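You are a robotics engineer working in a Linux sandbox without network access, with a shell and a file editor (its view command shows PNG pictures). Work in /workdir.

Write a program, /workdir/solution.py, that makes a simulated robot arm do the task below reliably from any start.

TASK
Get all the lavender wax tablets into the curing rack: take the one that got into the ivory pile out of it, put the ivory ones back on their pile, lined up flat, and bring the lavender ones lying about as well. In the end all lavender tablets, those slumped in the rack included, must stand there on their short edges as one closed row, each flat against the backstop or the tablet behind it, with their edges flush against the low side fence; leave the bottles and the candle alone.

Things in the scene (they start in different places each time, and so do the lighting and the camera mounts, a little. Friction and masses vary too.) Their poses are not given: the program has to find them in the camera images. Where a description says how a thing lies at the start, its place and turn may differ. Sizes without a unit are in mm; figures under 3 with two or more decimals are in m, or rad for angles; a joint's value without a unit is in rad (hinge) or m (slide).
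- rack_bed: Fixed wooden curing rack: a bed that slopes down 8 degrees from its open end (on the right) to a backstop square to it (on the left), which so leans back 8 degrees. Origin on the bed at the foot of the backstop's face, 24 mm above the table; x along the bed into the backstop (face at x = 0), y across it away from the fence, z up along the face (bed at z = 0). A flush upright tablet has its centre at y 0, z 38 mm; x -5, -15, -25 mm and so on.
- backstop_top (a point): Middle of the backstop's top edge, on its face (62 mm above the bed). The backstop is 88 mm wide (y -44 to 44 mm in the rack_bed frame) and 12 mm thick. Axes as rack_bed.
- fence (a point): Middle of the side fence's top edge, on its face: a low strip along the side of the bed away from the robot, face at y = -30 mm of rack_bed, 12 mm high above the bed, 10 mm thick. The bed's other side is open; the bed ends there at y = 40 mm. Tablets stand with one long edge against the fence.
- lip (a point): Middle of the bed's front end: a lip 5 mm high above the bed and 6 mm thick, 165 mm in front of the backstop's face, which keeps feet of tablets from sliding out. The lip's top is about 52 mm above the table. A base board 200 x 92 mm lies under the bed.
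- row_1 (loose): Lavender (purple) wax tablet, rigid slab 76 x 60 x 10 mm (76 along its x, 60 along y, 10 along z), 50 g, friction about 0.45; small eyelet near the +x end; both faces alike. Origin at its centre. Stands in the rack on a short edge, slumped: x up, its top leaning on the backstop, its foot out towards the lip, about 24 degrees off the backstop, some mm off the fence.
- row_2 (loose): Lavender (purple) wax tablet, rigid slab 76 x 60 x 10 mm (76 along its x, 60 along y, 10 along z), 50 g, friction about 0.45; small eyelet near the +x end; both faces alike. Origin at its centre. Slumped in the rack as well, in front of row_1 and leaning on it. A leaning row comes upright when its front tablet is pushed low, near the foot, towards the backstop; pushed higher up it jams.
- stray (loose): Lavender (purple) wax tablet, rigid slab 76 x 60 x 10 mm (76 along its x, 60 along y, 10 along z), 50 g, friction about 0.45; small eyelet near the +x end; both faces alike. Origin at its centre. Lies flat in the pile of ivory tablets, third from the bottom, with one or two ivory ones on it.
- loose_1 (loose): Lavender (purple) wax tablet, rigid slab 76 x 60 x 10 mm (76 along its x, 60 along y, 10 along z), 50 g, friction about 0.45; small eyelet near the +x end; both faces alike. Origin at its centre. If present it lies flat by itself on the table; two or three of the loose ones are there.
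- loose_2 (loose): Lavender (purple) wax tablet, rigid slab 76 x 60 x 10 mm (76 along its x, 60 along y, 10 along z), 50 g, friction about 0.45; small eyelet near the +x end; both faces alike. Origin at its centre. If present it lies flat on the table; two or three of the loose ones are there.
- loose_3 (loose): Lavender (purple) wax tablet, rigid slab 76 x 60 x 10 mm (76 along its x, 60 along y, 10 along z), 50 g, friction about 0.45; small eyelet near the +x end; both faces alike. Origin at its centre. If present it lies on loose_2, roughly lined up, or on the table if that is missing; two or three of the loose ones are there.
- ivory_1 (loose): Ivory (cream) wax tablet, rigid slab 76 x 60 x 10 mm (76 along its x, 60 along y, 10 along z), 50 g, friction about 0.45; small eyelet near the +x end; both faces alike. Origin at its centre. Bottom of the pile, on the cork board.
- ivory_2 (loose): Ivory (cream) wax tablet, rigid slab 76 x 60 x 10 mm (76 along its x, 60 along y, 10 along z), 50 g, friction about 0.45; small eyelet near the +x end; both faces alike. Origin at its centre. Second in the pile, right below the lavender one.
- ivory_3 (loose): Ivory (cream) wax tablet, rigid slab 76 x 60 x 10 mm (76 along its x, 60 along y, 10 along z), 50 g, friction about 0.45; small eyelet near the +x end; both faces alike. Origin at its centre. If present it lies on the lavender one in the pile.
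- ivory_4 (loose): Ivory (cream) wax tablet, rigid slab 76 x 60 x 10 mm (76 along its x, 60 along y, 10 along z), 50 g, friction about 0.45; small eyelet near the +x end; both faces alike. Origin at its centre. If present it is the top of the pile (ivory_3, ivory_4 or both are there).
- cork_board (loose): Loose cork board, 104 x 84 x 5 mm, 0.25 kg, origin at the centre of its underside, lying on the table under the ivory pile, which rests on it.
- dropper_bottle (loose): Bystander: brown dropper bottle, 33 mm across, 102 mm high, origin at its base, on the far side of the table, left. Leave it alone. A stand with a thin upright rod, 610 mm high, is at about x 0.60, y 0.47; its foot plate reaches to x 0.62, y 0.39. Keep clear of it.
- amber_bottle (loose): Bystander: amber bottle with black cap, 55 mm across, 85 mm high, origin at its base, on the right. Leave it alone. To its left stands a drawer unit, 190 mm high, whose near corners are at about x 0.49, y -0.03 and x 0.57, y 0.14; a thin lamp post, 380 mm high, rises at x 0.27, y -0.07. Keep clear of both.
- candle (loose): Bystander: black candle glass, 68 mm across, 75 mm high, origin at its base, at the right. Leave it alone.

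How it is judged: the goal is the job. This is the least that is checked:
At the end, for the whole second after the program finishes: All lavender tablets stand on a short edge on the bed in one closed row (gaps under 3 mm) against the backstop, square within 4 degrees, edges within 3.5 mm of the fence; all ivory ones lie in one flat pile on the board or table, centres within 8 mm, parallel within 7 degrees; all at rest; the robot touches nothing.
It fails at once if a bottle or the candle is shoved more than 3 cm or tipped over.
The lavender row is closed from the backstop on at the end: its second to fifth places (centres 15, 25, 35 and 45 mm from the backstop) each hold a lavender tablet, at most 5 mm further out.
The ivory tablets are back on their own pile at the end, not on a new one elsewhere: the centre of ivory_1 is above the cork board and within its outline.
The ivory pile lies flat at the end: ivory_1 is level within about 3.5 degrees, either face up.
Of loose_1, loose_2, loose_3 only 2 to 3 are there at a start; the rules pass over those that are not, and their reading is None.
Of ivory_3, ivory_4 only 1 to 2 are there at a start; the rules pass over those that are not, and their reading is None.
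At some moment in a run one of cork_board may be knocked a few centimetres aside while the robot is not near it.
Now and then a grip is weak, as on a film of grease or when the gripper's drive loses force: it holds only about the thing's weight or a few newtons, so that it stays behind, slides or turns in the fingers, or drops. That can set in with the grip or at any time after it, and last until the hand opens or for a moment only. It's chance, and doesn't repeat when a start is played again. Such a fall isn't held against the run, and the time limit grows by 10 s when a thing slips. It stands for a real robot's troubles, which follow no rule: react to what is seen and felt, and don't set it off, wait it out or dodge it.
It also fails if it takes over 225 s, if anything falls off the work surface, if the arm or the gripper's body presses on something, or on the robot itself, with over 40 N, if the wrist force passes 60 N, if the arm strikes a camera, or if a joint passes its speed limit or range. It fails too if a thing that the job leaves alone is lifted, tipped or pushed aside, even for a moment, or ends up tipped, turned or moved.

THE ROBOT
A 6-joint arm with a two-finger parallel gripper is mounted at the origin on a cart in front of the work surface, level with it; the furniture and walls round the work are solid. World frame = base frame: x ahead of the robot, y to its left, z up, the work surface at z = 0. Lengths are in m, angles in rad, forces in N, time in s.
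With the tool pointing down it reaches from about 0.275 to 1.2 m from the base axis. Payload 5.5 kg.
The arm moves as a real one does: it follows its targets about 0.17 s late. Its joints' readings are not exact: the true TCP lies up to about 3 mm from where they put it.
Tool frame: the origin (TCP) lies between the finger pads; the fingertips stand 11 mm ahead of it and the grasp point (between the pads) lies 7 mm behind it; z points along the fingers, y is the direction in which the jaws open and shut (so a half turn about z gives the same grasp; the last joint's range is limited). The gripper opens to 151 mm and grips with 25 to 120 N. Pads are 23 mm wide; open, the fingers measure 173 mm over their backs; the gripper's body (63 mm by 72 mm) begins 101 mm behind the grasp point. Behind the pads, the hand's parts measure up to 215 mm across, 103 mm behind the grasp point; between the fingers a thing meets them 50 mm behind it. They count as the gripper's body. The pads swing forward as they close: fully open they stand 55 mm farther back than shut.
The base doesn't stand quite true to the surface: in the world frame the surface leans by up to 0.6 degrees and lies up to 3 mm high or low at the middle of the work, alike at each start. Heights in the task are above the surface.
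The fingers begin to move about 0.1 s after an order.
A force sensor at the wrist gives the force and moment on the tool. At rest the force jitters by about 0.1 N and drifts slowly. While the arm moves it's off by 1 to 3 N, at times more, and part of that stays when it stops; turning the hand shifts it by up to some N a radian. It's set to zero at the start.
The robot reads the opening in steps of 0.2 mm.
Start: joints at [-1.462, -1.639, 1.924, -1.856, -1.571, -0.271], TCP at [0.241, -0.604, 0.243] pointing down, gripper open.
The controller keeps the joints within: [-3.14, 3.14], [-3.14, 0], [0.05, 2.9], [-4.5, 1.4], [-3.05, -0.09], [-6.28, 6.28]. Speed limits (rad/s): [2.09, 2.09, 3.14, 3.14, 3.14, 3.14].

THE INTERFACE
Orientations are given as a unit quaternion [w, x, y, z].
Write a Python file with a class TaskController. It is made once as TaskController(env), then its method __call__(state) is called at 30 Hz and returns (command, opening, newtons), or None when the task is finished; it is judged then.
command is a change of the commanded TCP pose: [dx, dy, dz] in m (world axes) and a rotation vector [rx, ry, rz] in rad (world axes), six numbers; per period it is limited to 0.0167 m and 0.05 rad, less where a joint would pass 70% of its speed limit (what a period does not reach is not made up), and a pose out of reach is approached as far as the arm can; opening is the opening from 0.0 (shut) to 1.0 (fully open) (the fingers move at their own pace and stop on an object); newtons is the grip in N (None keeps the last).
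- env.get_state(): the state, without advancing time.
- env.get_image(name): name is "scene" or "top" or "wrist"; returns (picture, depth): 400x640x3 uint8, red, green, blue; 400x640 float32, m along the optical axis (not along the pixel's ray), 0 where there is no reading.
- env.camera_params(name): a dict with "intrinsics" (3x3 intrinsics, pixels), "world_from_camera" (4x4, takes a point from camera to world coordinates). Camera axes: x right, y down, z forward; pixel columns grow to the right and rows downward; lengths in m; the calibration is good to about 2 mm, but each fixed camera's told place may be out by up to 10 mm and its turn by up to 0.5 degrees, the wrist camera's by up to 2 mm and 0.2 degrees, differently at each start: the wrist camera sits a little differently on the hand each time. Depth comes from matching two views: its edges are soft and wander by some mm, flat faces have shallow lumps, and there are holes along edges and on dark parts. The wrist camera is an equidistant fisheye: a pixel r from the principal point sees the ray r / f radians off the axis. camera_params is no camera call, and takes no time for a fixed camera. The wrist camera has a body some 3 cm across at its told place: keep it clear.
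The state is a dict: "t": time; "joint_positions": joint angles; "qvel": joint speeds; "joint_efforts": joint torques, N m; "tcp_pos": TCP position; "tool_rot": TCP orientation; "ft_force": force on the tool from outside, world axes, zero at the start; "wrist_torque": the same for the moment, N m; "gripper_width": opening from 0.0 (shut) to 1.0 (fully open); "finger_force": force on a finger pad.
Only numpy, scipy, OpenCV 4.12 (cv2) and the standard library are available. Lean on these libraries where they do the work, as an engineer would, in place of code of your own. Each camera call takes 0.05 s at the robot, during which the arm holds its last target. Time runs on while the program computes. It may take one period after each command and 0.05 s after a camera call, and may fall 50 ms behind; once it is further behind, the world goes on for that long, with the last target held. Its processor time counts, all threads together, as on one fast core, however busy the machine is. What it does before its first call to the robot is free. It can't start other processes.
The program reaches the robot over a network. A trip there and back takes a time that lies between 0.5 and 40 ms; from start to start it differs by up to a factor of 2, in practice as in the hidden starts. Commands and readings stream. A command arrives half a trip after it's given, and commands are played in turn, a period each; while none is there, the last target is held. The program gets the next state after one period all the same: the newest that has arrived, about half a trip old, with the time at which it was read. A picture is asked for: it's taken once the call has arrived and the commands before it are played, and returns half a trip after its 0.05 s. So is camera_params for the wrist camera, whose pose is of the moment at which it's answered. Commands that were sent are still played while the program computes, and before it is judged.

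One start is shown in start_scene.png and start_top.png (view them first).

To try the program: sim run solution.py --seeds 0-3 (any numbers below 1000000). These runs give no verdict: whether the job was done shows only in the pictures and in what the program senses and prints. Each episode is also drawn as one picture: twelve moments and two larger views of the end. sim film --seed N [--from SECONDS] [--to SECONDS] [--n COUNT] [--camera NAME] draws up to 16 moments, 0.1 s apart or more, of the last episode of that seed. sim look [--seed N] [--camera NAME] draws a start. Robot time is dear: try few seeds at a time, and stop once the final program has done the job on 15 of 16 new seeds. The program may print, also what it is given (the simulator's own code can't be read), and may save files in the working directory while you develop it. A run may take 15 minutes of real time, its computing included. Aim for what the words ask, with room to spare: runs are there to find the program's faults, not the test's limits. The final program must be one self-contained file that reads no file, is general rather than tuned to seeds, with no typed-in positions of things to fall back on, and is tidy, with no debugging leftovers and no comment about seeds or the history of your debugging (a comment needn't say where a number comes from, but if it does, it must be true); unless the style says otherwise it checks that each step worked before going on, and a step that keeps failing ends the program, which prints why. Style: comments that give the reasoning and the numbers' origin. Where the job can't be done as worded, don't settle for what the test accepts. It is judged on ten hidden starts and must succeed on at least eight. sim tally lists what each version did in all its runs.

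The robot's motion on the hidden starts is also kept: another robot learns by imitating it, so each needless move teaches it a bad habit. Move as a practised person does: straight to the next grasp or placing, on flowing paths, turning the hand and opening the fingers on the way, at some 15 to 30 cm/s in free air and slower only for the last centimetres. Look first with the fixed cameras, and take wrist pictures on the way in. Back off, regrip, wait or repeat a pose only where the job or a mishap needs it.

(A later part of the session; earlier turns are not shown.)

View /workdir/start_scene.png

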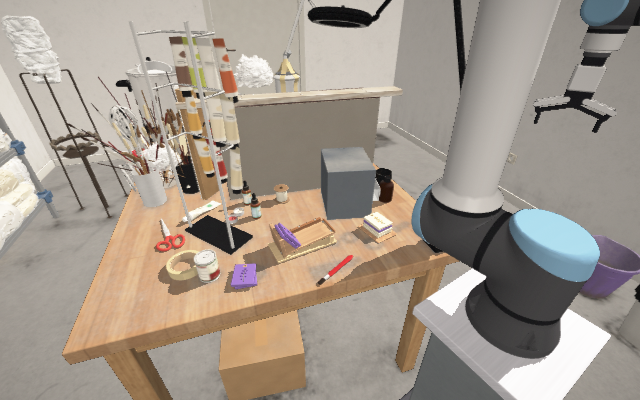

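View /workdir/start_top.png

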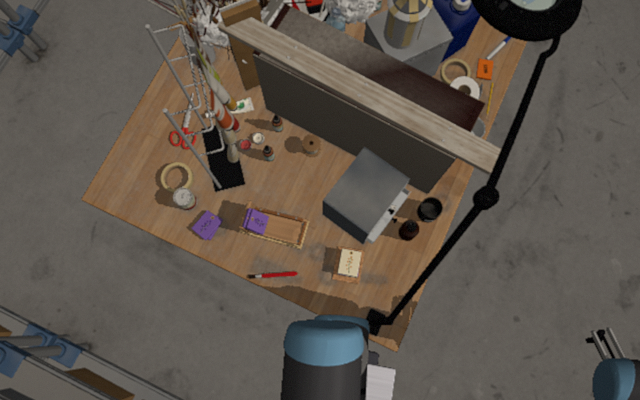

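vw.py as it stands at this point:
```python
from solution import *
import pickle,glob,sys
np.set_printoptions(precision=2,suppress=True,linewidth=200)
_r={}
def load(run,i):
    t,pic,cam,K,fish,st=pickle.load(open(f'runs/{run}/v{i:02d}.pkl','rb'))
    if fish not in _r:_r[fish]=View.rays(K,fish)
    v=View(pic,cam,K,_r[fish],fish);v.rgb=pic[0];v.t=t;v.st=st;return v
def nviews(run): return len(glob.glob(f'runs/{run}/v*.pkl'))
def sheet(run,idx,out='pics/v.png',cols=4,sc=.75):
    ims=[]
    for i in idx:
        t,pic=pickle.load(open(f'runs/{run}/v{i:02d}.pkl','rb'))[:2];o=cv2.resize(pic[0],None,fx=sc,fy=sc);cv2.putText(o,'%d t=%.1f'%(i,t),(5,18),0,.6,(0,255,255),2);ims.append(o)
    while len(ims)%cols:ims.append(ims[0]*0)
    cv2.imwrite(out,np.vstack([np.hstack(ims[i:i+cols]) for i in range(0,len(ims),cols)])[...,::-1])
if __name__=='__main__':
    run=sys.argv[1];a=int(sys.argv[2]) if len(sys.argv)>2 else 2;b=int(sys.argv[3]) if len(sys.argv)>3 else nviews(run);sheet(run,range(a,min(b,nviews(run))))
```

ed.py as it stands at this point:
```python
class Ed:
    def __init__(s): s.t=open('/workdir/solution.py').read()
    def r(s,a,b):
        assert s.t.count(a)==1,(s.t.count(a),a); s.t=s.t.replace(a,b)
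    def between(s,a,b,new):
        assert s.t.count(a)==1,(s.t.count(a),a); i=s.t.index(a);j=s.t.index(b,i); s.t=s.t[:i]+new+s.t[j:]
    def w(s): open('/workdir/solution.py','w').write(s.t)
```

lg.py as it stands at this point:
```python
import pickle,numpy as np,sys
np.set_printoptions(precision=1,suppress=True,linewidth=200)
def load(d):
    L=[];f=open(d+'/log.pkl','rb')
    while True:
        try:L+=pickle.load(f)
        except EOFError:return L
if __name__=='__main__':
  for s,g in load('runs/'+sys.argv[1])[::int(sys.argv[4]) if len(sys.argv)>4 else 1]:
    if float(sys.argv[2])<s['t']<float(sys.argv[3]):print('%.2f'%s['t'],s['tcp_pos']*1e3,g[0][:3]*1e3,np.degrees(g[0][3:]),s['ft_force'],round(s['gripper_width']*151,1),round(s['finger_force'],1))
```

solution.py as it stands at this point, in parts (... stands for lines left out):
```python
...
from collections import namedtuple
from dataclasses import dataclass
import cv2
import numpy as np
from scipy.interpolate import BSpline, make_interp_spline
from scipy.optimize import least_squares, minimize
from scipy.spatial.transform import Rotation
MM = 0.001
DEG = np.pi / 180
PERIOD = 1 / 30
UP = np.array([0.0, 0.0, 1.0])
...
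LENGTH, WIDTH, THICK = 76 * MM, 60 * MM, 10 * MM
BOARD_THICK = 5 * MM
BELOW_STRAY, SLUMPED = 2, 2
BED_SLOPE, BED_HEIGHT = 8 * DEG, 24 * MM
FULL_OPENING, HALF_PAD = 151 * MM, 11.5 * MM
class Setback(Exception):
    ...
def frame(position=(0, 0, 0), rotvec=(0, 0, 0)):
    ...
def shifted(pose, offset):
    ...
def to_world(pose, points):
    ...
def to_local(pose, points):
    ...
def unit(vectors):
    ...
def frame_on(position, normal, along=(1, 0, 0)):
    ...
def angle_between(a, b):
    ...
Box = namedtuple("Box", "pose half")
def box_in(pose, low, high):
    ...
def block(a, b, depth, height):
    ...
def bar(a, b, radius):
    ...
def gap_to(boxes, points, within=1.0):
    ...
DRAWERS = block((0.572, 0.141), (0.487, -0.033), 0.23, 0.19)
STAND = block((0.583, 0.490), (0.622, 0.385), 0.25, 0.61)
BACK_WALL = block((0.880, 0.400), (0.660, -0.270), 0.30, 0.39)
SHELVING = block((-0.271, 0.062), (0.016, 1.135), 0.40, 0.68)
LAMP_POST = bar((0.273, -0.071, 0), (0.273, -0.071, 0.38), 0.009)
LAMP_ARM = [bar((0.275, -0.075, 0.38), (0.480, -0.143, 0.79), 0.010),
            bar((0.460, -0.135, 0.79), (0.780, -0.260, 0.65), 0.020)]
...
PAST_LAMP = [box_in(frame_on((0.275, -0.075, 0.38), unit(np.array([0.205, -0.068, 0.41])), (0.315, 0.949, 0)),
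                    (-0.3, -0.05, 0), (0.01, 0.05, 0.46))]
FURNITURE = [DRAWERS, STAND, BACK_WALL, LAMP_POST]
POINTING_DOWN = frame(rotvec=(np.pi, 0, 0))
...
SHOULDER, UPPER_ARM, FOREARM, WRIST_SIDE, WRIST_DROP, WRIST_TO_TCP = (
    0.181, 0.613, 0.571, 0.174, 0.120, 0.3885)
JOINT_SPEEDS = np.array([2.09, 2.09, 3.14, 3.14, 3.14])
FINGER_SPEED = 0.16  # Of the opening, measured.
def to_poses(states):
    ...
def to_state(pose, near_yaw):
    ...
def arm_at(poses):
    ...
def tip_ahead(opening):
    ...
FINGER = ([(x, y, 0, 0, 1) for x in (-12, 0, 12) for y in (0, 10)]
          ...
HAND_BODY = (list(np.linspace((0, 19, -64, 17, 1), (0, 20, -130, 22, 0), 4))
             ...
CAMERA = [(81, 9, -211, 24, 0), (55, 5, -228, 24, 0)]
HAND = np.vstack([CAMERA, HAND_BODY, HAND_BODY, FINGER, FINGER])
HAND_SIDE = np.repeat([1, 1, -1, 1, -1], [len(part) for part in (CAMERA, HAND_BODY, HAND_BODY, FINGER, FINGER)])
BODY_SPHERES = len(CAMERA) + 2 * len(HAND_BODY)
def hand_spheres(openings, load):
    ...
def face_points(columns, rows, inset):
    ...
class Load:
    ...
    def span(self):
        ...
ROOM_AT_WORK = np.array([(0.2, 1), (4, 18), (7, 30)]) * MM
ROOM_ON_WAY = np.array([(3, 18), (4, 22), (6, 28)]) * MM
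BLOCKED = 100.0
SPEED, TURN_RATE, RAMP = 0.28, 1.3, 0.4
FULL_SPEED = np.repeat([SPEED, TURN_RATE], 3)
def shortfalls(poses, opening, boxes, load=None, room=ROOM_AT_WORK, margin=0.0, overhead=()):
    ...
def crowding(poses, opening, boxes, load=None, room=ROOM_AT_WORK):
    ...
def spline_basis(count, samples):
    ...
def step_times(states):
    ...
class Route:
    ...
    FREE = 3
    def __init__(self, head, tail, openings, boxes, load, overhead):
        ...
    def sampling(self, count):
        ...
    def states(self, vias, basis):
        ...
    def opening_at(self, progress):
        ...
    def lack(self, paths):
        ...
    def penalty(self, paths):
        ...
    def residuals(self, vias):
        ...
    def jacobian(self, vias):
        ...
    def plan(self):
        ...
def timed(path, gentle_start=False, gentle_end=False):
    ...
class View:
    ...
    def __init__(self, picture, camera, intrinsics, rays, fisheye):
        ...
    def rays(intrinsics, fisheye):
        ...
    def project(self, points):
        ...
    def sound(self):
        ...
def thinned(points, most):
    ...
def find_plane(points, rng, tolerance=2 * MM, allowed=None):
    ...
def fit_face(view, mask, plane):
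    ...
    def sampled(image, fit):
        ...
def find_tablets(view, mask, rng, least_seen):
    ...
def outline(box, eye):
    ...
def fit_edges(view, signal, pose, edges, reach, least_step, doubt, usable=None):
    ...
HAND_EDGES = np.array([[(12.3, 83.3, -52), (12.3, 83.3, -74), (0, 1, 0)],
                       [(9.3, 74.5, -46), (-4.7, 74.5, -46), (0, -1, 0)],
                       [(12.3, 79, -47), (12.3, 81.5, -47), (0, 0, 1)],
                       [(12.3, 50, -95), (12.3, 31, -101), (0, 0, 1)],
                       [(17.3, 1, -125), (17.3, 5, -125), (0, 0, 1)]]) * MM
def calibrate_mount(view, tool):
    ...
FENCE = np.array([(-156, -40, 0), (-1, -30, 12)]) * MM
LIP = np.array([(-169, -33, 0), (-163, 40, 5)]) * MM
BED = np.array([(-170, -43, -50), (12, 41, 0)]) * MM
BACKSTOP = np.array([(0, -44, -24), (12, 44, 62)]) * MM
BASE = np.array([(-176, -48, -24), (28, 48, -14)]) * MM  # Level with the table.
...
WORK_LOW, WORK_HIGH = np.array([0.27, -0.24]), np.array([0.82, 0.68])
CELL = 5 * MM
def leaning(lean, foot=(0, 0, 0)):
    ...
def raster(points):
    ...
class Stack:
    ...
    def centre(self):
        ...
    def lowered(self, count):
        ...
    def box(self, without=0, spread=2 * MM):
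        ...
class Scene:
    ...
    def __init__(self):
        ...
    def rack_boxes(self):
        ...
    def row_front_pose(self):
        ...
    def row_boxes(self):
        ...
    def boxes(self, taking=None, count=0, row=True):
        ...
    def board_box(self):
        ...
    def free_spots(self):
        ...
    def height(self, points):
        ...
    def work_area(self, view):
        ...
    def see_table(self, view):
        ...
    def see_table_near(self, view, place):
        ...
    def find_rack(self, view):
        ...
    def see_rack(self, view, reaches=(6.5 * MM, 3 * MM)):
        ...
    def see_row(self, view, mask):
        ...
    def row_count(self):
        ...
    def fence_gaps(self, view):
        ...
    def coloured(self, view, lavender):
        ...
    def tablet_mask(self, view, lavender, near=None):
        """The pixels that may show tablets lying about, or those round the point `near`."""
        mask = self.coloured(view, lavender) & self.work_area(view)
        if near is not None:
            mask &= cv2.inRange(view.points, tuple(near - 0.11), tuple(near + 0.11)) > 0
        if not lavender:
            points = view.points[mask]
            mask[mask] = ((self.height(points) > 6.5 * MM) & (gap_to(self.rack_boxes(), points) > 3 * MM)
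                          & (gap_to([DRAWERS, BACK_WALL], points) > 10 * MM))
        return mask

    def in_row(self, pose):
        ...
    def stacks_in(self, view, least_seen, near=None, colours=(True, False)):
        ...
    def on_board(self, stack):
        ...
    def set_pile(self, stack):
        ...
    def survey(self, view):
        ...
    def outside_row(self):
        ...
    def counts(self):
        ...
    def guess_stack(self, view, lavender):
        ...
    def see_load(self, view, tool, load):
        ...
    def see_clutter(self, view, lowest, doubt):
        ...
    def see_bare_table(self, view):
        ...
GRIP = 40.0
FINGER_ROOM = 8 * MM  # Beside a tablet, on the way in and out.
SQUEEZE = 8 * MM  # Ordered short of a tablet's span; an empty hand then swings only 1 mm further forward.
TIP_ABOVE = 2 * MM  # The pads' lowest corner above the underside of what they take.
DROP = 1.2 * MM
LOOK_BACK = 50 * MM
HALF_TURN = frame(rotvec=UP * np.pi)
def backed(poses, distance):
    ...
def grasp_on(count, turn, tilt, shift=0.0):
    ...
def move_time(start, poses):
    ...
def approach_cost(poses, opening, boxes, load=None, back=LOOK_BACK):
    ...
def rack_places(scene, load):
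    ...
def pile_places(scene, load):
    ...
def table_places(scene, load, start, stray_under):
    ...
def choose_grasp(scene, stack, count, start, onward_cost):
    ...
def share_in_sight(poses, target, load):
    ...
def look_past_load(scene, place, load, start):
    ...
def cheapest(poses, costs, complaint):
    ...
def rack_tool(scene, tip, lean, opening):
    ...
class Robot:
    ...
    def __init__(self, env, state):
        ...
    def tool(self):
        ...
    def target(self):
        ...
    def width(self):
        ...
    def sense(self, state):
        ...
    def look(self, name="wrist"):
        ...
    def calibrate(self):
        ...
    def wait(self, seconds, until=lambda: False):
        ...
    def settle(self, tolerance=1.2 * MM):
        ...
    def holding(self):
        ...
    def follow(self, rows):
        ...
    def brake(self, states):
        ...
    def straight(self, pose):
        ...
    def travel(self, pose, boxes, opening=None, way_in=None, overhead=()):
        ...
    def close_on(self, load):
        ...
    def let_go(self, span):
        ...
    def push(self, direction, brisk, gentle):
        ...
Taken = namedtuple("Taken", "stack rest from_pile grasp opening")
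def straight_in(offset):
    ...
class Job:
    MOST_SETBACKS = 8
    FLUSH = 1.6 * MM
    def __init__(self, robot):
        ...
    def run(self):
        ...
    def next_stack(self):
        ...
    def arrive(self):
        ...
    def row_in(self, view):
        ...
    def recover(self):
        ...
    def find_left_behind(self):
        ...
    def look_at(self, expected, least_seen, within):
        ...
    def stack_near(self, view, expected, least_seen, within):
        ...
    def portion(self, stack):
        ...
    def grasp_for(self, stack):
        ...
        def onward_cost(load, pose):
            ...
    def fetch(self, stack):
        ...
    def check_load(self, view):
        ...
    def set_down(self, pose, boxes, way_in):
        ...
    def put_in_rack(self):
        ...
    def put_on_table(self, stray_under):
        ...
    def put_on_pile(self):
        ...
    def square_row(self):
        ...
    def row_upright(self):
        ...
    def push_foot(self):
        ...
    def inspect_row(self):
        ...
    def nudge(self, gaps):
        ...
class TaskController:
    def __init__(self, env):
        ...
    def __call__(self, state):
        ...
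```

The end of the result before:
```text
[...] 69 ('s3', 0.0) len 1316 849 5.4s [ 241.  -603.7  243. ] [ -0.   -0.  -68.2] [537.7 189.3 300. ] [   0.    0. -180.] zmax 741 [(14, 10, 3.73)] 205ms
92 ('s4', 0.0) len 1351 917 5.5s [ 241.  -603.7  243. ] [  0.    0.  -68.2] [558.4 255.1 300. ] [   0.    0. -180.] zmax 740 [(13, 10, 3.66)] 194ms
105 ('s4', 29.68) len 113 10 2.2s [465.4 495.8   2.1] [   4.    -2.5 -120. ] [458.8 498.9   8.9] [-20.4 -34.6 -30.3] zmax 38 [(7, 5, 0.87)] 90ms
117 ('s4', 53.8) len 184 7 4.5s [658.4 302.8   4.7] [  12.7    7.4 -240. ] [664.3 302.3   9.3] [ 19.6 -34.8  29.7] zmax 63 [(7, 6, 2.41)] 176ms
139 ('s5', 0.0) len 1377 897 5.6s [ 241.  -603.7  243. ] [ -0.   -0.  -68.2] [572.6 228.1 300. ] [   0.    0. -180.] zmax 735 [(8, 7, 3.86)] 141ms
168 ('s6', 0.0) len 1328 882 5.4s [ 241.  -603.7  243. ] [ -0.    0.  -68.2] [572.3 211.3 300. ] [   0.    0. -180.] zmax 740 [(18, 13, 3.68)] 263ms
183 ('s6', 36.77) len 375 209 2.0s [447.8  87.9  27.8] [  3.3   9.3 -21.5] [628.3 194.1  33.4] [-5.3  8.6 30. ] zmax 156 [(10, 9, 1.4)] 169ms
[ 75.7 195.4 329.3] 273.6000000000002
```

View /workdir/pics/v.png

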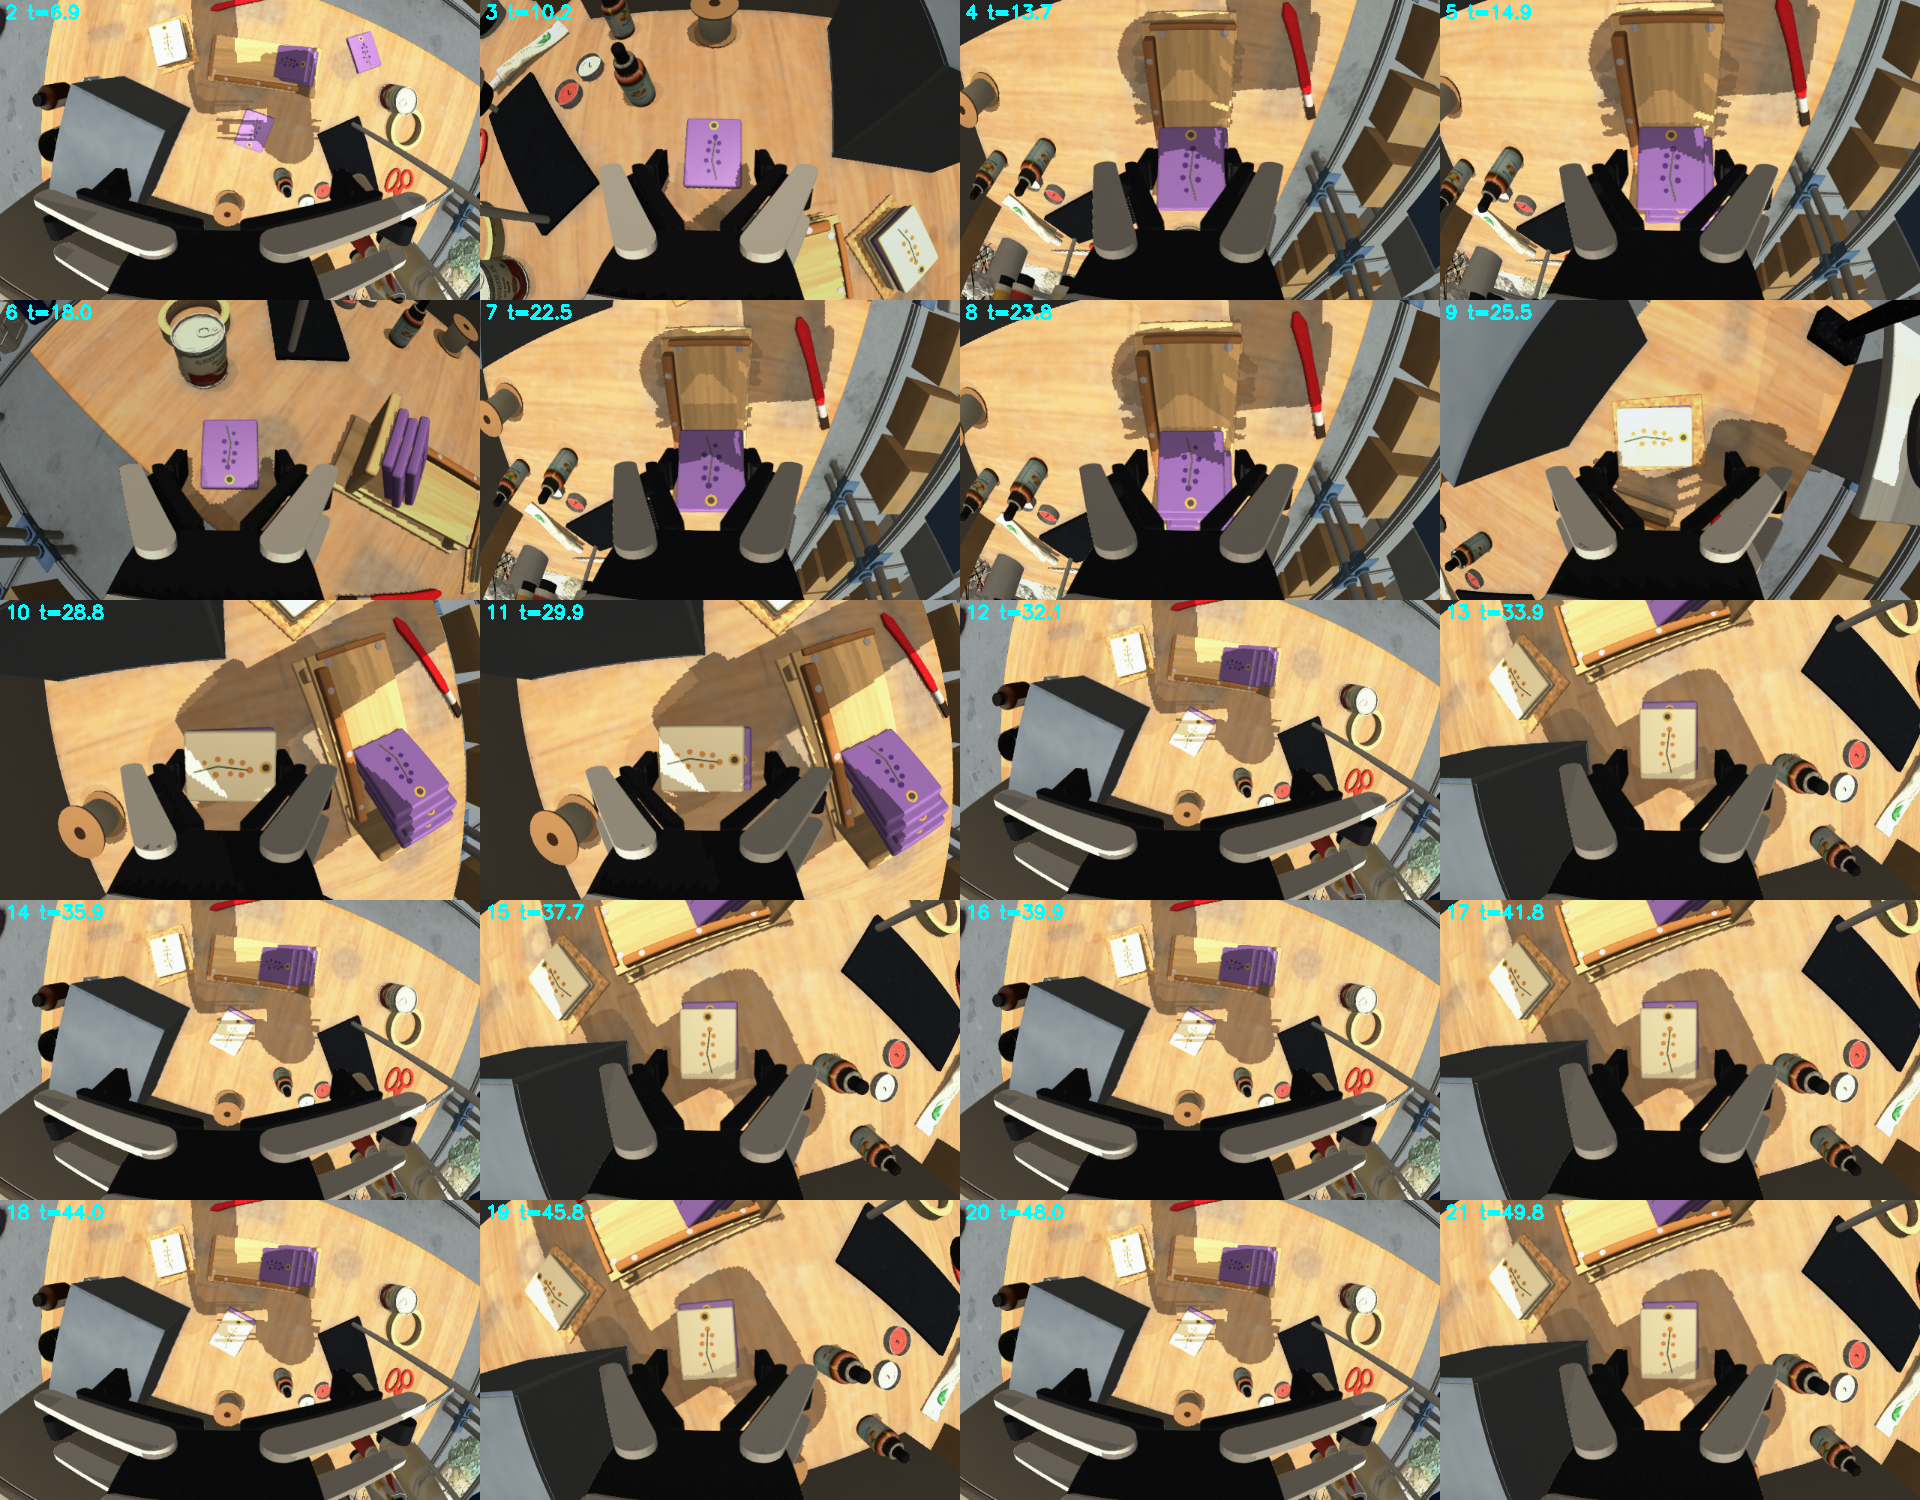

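```bash
cd /workdir && cat t1.py | head -30; cat > c1.py <<'E'
from vw import *
import re
for run in 's0 s2 s3 s4 s5 s6 s1'.split():
    v=load(run,2);sc=Scene();sc.see_table(v);low=sc.work_area(v)&(v.points[...,2]<.012)
    rb=lambda v:v.shade[...,0]-v.shade[...,2]
    un=low&(v.rgb[...,0]<250)
    print(run,'table rg %.2f unsat rg %.2f rb %.2f share %.2f'%(np.median(v.redness[low]),np.median(v.redness[un]),np.median(rb(v)[un]),un.sum()/low.sum()),np.percentile(rb(v)[low],(5,25,75,95)))
    for l in open(f'runs/{run}/ev.txt'):
        if 'stack_near' not in l: continue
        t=float(l.split()[0]);a,b=eval(l[l.index('ms] ')+4:]);b=b or a
        if b[3]!='I':continue
        ts=[abs(pickle.load(open(f'runs/{run}/v{i:02d}.pkl','rb'))[0]-t) for i in range(nviews(run))];w=load(run,int(np.argmin(ts)))
        pose=frame(np.array(b[0])*MM+UP*5*MM,UP*b[1]*DEG);pts=to_world(pose,face_points(20,16,4*MM))[None];u,vv,_=w.project(pts)
        g=lambda im:cv2.remap(im,u,vv,cv2.INTER_NEAREST).ravel()
        print('   %.1f'%t,'rg',np.percentile(g(w.redness),(10,50,75)),'rb',np.percentile(g(rb(w)),(10,50,75)))
E
timeout 600 python3 c1.py
```

```text
from p1 import *
import pickle,time
np.set_printoptions(precision=2,suppress=True,linewidth=200)
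def tp(st): return frame(st['tcp_pos'],Rotation.from_quat(st['tool_rot'],scalar_first=True).as_rotvec())
C=[];res=[]
import p1
for k in range(30):
    d=pickle.load(open(f'data/start{k}.pkl','rb'));p=d['wrist_p'];K=p['intrinsics']
    rays=View.rays(K,True);t=time.time();v=View(d['wrist'],p['world_from_camera'],K,rays,True);t1=time.time()
    T=tp(d['st']);c=calibrate_mount(v,T);t2=time.time()
    tcp=to_local(v.camera,T[:3,3]);err=to_local(T,to_world(v.camera@c,tcp))
    C.append(np.r_[c[:3,3]*1e3,Rotation.from_matrix(c[:3,:3]).as_rotvec()/DEG,err*1e3]);print(C[-1],round(t1-t,3),round(t2-t1,3))
    v.camera=v.camera@c;r=[]
    for e in np.concatenate([HAND_EDGES, HAND_EDGES * [1, -1, 1]]):
        ee=(*to_world(T,e[:2]),T[:3,:3]@e[2]);m,n=fit_edges(v,-np.exp(v.shade[...,1]),T,[ee],2*MM,12,np.r_[np.abs(e[2])*1e3*3e-3,0,0,0]);r.append(to_local(T,m[:3,3])@e[2]*1e6)
    res.append(r)
print(np.mean(C,0),np.std(C,0));print(np.mean(res,0),np.std(res,0))
q=arm_at(T[None])[0];print(q,d['st']['joint_positions']);print(np.abs(to_poses(to_state(T,0))-T).max())
s0 table rg 0.21 unsat rg 0.21 rb 0.51 share 1.00 [0.03 0.45 0.55 0.62]
   28.8 rg [0.03 0.03 0.04] rb [0.2  0.2  0.21]
   35.0 rg [0.02 0.05 0.06] rb [0.15 0.26 0.27]
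   39.1 rg [0.03 0.04 0.04] rb [0.21 0.22 0.23]
   40.8 rg [0.05 0.21 0.24] rb [0.28 0.52 0.58]
   47.1 rg [0.03 0.04 0.04] rb [0.19 0.23 0.24]
   50.8 rg [0.04 0.05 0.06] rb [0.25 0.26 0.27]
   52.4 rg [0.05 0.06 0.06] rb [0.26 0.27 0.28]
   53.8 rg [0.03 0.04 0.04] rb [0.21 0.22 0.23]
s2 table rg 0.24 unsat rg 0.24 rb 0.57 share 1.00 [0.15 0.51 0.61 0.68]
   26.4 rg [-0.01 -0.   -0.  ] rb [0.03 0.05 0.07]
   32.7 rg [0.02 0.03 0.05] rb [0.16 0.2  0.3 ]
   50.7 rg [-0.01 -0.01 -0.  ] rb [0.03 0.04 0.05]
   54.0 rg [0.   0.02 0.04] rb [0.12 0.16 0.29]
   58.2 rg [-0.02 -0.    0.07] rb [0.08 0.17 0.31]
   59.7 rg [-0.01 -0.01 -0.  ] rb [0.03 0.04 0.05]
   63.4 rg [0.   0.02 0.04] rb [0.12 0.17 0.28]
   67.9 rg [-0.01 -0.    0.08] rb [0.07 0.17 0.31]
   69.4 rg [-0. -0. -0.] rb [0.03 0.04 0.06]
s3 table rg 0.22 unsat rg 0.22 rb 0.53 share 1.00 [0.01 0.47 0.58 0.65]
   25.3 rg [0. 0. 0.] rb [0.03 0.06 0.08]
   30.7 rg [0. 0. 0.] rb [0.02 0.03 0.05]
   33.9 rg [0.01 0.03 0.04] rb [0.13 0.2  0.21]
   37.7 rg [0. 0. 0.] rb [0.08 0.09 0.1 ]
s4 table rg 0.23 unsat rg 0.23 rb 0.55 share 1.00 [0.31 0.49 0.6  0.67]
   38.2 rg [-0.02 -0.01  0.03] rb [-0.02  0.02  0.2 ]
   43.3 rg [0.05 0.07 0.08] rb [0.26 0.3  0.31]
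   72.2 rg [-0.02 -0.01  0.08] rb [-0.02  0.02  0.29]
   74.5 rg [0.04 0.05 0.05] rb [0.22 0.24 0.25]
   77.8 rg [-0.02  0.07  0.08] rb [0.03 0.29 0.3 ]
   79.3 rg [-0.02  0.04  0.08] rb [-0.03  0.25  0.3 ]
   82.0 rg [0.04 0.05 0.05] rb [0.22 0.25 0.26]
   85.3 rg [-0.02  0.07  0.08] rb [0.03 0.29 0.3 ]
   86.9 rg [-0.02  0.05  0.08] rb [-0.03  0.27  0.3 ]
s5 table rg 0.18 unsat rg 0.18 rb 0.54 share 1.00 [-0.06  0.48  0.59  0.67]
   25.5 rg [-0.03 -0.02 -0.02] rb [-0.03  0.01  0.03]
   29.9 rg [-0.01  0.1   0.21] rb [0.03 0.35 0.37]
   33.9 rg [0.05 0.06 0.09] rb [0.28 0.31 0.35]
   37.7 rg [0.05 0.06 0.09] rb [0.28 0.31 0.34]
   41.8 rg [0.05 0.06 0.09] rb [0.28 0.31 0.34]
   45.8 rg [0.05 0.06 0.1 ] rb [0.29 0.32 0.35]
   49.8 rg [0.05 0.06 0.09] rb [0.28 0.31 0.34]
   53.8 rg [0.05 0.06 0.09] rb [0.28 0.31 0.35]
   57.7 rg [0.05 0.06 0.1 ] rb [0.29 0.32 0.35]
   61.7 rg [0.05 0.06 0.09] rb [0.28 0.31 0.34]
s6 table rg 0.22 unsat rg 0.22 rb 0.54 share 1.00 [-0.04  0.48  0.58  0.66]
   35.5 rg [-0.02  0.06  0.07] rb [0.08 0.28 0.28]
s1 table rg 0.27 unsat rg 0.27 rb 0.62 share 1.00 [0.38 0.56 0.67 0.73]
   23.6 rg [0.   0.   0.01] rb [0.19 0.2  0.2 ]
   28.1 rg [0.   0.01 0.03] rb [0.18 0.2  0.32]
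   30.8 rg [0.   0.01 0.02] rb [0.26 0.28 0.29]
   32.3 rg [0.01 0.02 0.03] rb [0.24 0.26 0.28]
```

```bash
cd /workdir && cat > x4.py <<'E'
from ed import Ed
e=Ed()
e.r("        self.redness = red - green\n","        self.redness, self.warmth = red - green, red - blue\n")
e.r("        self.table_redness = None\n","        self.table_warmth = None\n")
e.r("self.table_redness = np.median(view.redness[low])","self.table_warmth = np.median(view.warmth[low])")
e.r('''Ivory is far less red than the table, but so are
        grey things and parts of the rack; their shape has to rule those out."""''','''Even in shadow, ivory measured at least 0.18
        less warm than the table. So are grey things; their shape has to rule those out."""''')
e.r("(view.redness < self.table_redness - 0.13)","(view.warmth < self.table_warmth - 0.11)")
e.w()
E
python3 x4.py; cat > e6body.py <<'E'

def _exp(self):
    robot,scene=self.robot,self.scene
    global GRIP
    yield from self.arrive()
    two=[s for s in scene.loose if s.level==2][0];one=[s for s in scene.loose if s.level==1][0]
    def near_grasp(stack,count,tilt,yaw=0,turns=(0,np.pi)):
        P=np.array([stack.pose@grasp_on(count,t+yaw,tilt) for t in turns]);c=crowding(P,76*MM,scene.boxes(stack,count))+move_time(robot.target,P)
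        return P[c.argmin()]
    def see(st):
        yield from robot.travel(backed(near_grasp(st,1,0),.05),scene.boxes(),.076)
        return (yield from self.look_at(st,.55,.05))
    def take(st,count,tilt,yaw=0):
        p=near_grasp(st,count,tilt,yaw);robot.way_out=None
        yield from robot.straight(p);yield from robot.settle()
        robot.opening=.052;yield from robot.wait(.4)
        robot.load=Load(np.linalg.inv(p)@st.pose,count,True);return p
    base=yield from see(one);scene.loose=[base,two]
    for k in range(2):
        s=yield from see(two);yield from take(s,1,0);robot.way_out=UP*.02
        two=Stack(s.lowered(1),True,s.level-1);scene.loose=[base]+[two]*(two.level>0)
        P=np.array([shifted(base.lowered(-1),UP*DROP)@h@np.linalg.inv(robot.load.pose) for h in (np.eye(4),HALF_TURN)]);p=P[move_time(robot.target,P).argmin()]
        yield from self.set_down(p,scene.boxes(),straight_in(UP*.014))
        base=Stack(base.lowered(-1),True,base.level+1);scene.loose=[base]+[two]*(two.level>0)
    def test(count,force,tilt,yaw=0):
        global GRIP
        nonlocal base
        GRIP=force
        yield from robot.straight(backed(near_grasp(base,1,0),.03));b=yield from self.look_at(base,.55,.03)
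        if b is None or b.level!=3: print('stack broken');return
        base=b
        p=yield from take(base,count,tilt*DEG,yaw*DEG);w=robot.width;f=robot.state['finger_force']
        q=shifted(p,UP*.015);yield from robot.straight(q)
        x=p[:3,0]*[1,1,0];yield from robot.straight(shifted(q,-x*.03));yield from robot.settle();v=robot.look()
        pts=v.points[v.lavender&v.sound()];l=(pts-base.centre);along=l@unit(x);m=(along>.02)&(along<.034)&(np.abs(l@p[:3,1])<.022)
        print('TEST count',count,'force',force,'tilt',tilt,'yaw',yaw,'w %.1f f %.0f w2 %.1f'%(w*1e3,f,robot.width*1e3),'left',np.round(np.median(scene.height(pts[m]))*1e3,1) if m.sum()>50 else 0,'view',len(_R['views'])-1)
        yield from robot.straight(q);yield from robot.straight(shifted(p,UP*.0007));yield from robot.settle(.0007);yield from robot.let_go(.06)
    def twist(count,deg):
        nonlocal base
        global GRIP
        GRIP=40
        p=yield from take(base,count,0);yield from robot.straight(shifted(p,UP*.003)@frame(rotvec=UP*deg*DEG));yield from robot.straight(shifted(p,UP*.0007)@frame(rotvec=UP*deg*DEG));yield from robot.settle(.0007);yield from robot.let_go(.06)
        base=Stack(base.pose@frame(rotvec=-UP*deg*DEG),True,3);print('twist',count,deg)
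    for a in [(3,40,0),(3,25,0),(3,80,0),(3,40,20),(3,40,-20),(2,40,0),(2,80,0),(2,40,20),(2,40,-20)]:
        yield from test(*a)
    yield from twist(2,3);yield from twist(1,-3)
    for a in [(3,40,0),(3,40,0),(3,100,0),(3,40,0)]:
        yield from test(*a)
    yield from twist(1,3)
    for a in [(2,40,0,3),(2,40,0,-3),(3,40,0,3)]:
        yield from test(*a)
Job.run=_exp
E
cat solution.py devtail.py e6body.py > e6.py; sim run e6.py --seeds 4
```

```text
seed 4: ran (14.02 s, 0.1 s of it while the program computed)
  peaks (forces smoothed over 0.04 s; joint_speed as a share of its limit): {'wrist_N': 49.48, 'joint_speed': 0.36}
  printed:
    /workdir/runs/113747
    Traceback (most recent call last):
      File "/workdir/e6.py", line 1708, in __call__
        try: r=_TC.__call__(self,state)
               ~~~~~~~~~~~~^^^^^^^^^^^^
      File "/workdir/e6.py", line 1664, in __call__
        next(self.steps)
        ~~~~^^^^^^^^^^^^
      File "/workdir/e6.py", line 1743, in _exp
        yield from self.set_down(p,scene.boxes(),straight_in(UP*.014))
      File "/workdir/e6.py", line 1484, in set_down
        yield from robot.travel(pose, boxes, way_in=way_in)
      File "/workdir/e6.py", line 1206, in travel
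        yield from self.follow(timed(path, self.way_out is not None, way_in is not None))
      File "/workdir/e6.py", line 1177, in follow
        raise Setback("the hand met something")
    program.Setback: the hand met something
seed 4 drawn, picture: /workdir/pics/film_52_4.png
1 run
```

```bash
cd /workdir && cut -c1-200 runs/113747/ev.txt | head -20; python3 lg.py 113747 10.5 14.1 3
```

```text
0.0 plan [199ms] ([558.4, 255.1, 300.0], [0.0, 0.0, -180.0], 'zmax', 740.2, 'len', 1350.7, 'lack', [0.5, 0.2, 0.3, 0.0])
5.8 see_rack [116ms] (True, [486.8, 364.9, 20.9], np.float64(78.76))
5.8 see_row [7ms] (True, 26.6, -53.8, 2)
5.8 survey [202ms] (([425.9, 73.2, 47.9], 145.6, 0.3, 'I', 5), [([470.8, 497.9, 11.1], 139.7, 0.3, 'L', 2), ([653.6, 244.2, 2.4], 56.6, 0.3, 'L', 1), ([635.4, 445.4, 4.1], 116.3, 0.3, 'I', 1)])
5.8 plan [44ms] ([653.6, 244.5, 54.7], [-0.3, -0.1, -123.4], 'zmax', 300.0, 'len', 263.3, 'lack', [0.0, 0.0, 0.0, 0.0])
7.9 stack_near [39ms] (([653.6, 244.2, 2.4], 56.6, 0.3, 'L', 1), ([653.5, 243.0, 1.6], 56.9, 0.3, 'L', 1))
7.9 plan [139ms] ([470.8, 498.2, 63.4], [-0.3, -0.1, -40.3], 'zmax', 125.7, 'len', 362.1, 'lack', [0.1, 0.1, 0.0, 0.0])
10.3 stack_near [55ms] (([470.8, 497.9, 11.1], 139.7, 0.3, 'L', 2), ([469.4, 500.9, 10.4], 141.2, 0.3, 'L', 2))
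12.4 plan [311ms] ([653.5, 243.1, 15.1], [-0.3, -0.1, -123.1], 'zmax', 133.0, 'len', 437.7, 'lack', [0.6, 0.6, 0.0, 0.0])
12.7 Traceback (most recent call last):
  File "/workdir/e6.py", line 1708, in __call__
    try: r=_TC.__call__(self,state)
           ~~~~~~~~~~~~^^^^^^^^^^^^
  File "/workdir/e6.py", line 1664, in __call__
    next(self.steps)
    ~~~~^^^^^^^^^^^^
  File "/workdir/e6.py", line 1743, in _exp
    yield from self.set_down(p,scene.boxes(),straight_in(UP*.014))
  File "/workdir/e6.py", line 1484, in set_down
    yield from robot.travel(pose, boxes, way_in=way_in)
10.52 [470.8 498.2  63.4] [470.7 498.4  60. ] [ -0.3  -0.1 -40.2] [ 0.7 -0.5  0.4] 76.0 0.0
10.62 [470.8 498.4  61.5] [470.4 498.9  49.8] [ -0.3  -0.1 -39.9] [ 0.9 -0.4  0.9] 76.0 0.0
10.72 [470.8 498.8  55.1] [470.  499.7  35.7] [ -0.3  -0.1 -39.4] [ 1.  -1.2  0.7] 76.0 0.0
10.82 [470.4 499.4  44.2] [469.7 500.2  26.2] [ -0.3  -0.1 -39.2] [ 1.1 -0.5 -0.3] 76.0 0.0
10.92 [469.9 499.8  33.4] [469.6 500.5  20. ] [ -0.3  -0.1 -39. ] [ 1.2 -0.3 -0.9] 76.0 0.0
11.02 [469.6 500.1  25.2] [469.4 500.7  16.1] [ -0.3  -0.1 -38.9] [ 1.3 -0.5 -0.1] 76.0 0.0
11.12 [469.5 500.4  19.6] [469.4 500.8  14. ] [ -0.3  -0.1 -38.8] [ 0.7 -0.5  0.1] 76.0 0.0
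11.22 [469.4 500.7  16.2] [469.4 500.9  12.7] [ -0.3  -0.1 -38.8] [-1.5 -3.   7.8] 76.0 3.2
11.32 [470.1 501.2  15.1] [469.4 500.9  12.7] [ -0.3  -0.1 -38.8] [-11.1 -11.5  30.6] 76.0 14.1
11.42 [470.3 501.3  14.8] [469.4 500.9  12.7] [ -0.3  -0.1 -38.8] [-16.  -15.8  39.4] 76.0 18.9
11.52 [470.4 501.4  14.8] [469.4 500.9  12.7] [ -0.3  -0.1 -38.8] [-16.9 -17.1  41.6] 76.0 20.1
11.62 [470.4 501.4  14.8] [469.4 500.9  12.7] [ -0.3  -0.1 -38.8] [-17.4 -17.7  42.3] 76.0 20.5
11.72 [470.4 501.4  14.7] [469.4 500.9  12.7] [ -0.3  -0.1 -38.8] [-17.3 -17.7  42.4] 76.0 20.6
11.82 [470.4 501.4  14.7] [469.4 500.9  12.7] [ -0.3  -0.1 -38.8] [-17.3 -17.9  42.5] 76.0 20.7
11.92 [470.4 501.4  14.7] [469.4 500.9  12.7] [ -0.3  -0.1 -38.8] [-17.5 -17.8  42.7] 76.0 20.7
12.02 [470.4 501.4  14.7] [469.4 500.9  12.7] [ -0.3  -0.1 -38.8] [-17.3 -17.7  42.8] 76.0 20.7
12.12 [470.4 501.4  14.7] [469.4 500.9  12.7] [ -0.3  -0.1 -38.8] [-17.4 -17.7  42.7] 76.0 20.7
12.22 [470.  501.3  13.8] [469.4 500.9  12.7] [ -0.3  -0.1 -38.8] [ 0.9 -0.3 -0.7] 63.1 0.0
12.32 [469.9 501.3  13.6] [469.4 500.9  12.7] [ -0.3  -0.1 -38.8] [-2.1 -2.1 13.7] 58.3 41.6
12.42 [469.9 501.3  13.6] [469.4 500.9  12.7] [ -0.3  -0.1 -38.8] [-2.2 -2.4 13.9] 58.3 41.6
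12.52 [469.9 501.2  13.6] [469.4 500.9  16.1] [ -0.3  -0.1 -38.8] [ 1.1 -0.2  5.9] 58.1 41.1
12.62 [469.3 500.8  14.8] [469.4 500.9  24.7] [ -0.3  -0.1 -38.8] [ 1.1 -0.3 -1.1] 58.1 42.5
12.72 [469.3 500.8  19.3] [469.4 500.9  14.3] [ -0.3  -0.1 -38.8] [ 0.7 -0.6  1.4] 58.1 42.5
```

```bash
cd /workdir && cat > x5.py <<'E'
from ed import Ed
e=Ed()
e.r("(gap_to([DRAWERS, BACK_WALL], points) > 10 * MM))","(gap_to(FURNITURE, points) > 10 * MM))")
e.w()
t=open('e6body.py').read()
t=t.replace("""        s=yield from see(two);yield from take(s,1,0);robot.way_out=UP*.02
""","""        scene.loose=[base,two];p,ld=choose_grasp(scene,two,1,robot.target,lambda *a:0)
        yield from robot.travel(backed(p,.05),scene.boxes(),ld.span+.016);s=yield from self.look_at(two,.55,.05);scene.loose=[base,s]
        p,ld=choose_grasp(scene,s,1,robot.target,lambda *a:0)
        yield from robot.travel(p,scene.boxes(s,1),ld.span+.016,straight_in(-p[:3,2]*.02));yield from robot.settle();yield from robot.close_on(ld);robot.way_out=UP*.02
""").replace("yield from self.set_down(p,scene","yield from self.set_down(shifted(p,UP*.001),scene").replace("    def test(","    base=yield from see(base)\n    def test(").replace("one=[s for s in scene.loose if s.level==1]","one=[s for s in scene.loose if s.level==1 and s.lavender]")
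open('e6body.py','w').write(t)
E
python3 x5.py; cat solution.py devtail.py e6body.py > e6.py; sim run e6.py --seeds 4
```

```text
seed 4: ran (53.93 s, 0.11 s of it while the program computed)
  peaks (forces smoothed over 0.04 s; joint_speed as a share of its limit): {'wrist_N': 35.2, 'joint_speed': 0.41}
  printed:
    /workdir/runs/113747
    TEST count 3 force 40 tilt 0 yaw 0 w 59.0 f 44 w2 59.0 left 0 view 10
    TEST count 3 force 25 tilt 0 yaw 0 w 59.4 f 27 w2 59.4 left 10.0 view 12
    TEST count 3 force 80 tilt 0 yaw 0 w 58.1 f 86 w2 58.1 left 0 view 14
    TEST count 3 force 40 tilt 20 yaw 0 w 59.0 f 44 w2 58.9 left 10.1 view 16
    TEST count 3 force 40 tilt -20 yaw 0 w 59.0 f 43 w2 58.9 left 9.8 view 18
    Traceback (most recent call last):
      File "/workdir/e6.py", line 1708, in __call__
        try: r=_TC.__call__(self,state)
               ~~~~~~~~~~~~^^^^^^^^^^^^
      File "/workdir/e6.py", line 1664, in __call__
        next(self.steps)
        ~~~~^^^^^^^^^^^^
      File "/workdir/e6.py", line 1769, in _exp
        yield from test(*a)
      File "/workdir/e6.py", line 1753, in test
        yield from robot.straight(backed(near_grasp(base,1,0),.03));b=yield from self.look_at(base,.55,.03)
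        ^^^^^^^^^^^^^^^^^^^^^^^^^^^^^^^^^^^^^^^^^^^^^^^^^^^^^^^^^^^
      File "/workdir/e6.py", line 1193, in straight
        yield from self.follow(timed(np.linspace(*ends, 30), gentle_end=True))
      File "/workdir/e6.py", line 1177, in follow
        raise Setback("the hand met something")
    program.Setback: the hand met something
seed 4 drawn, picture: /workdir/pics/film_53_4.png
1 run
```

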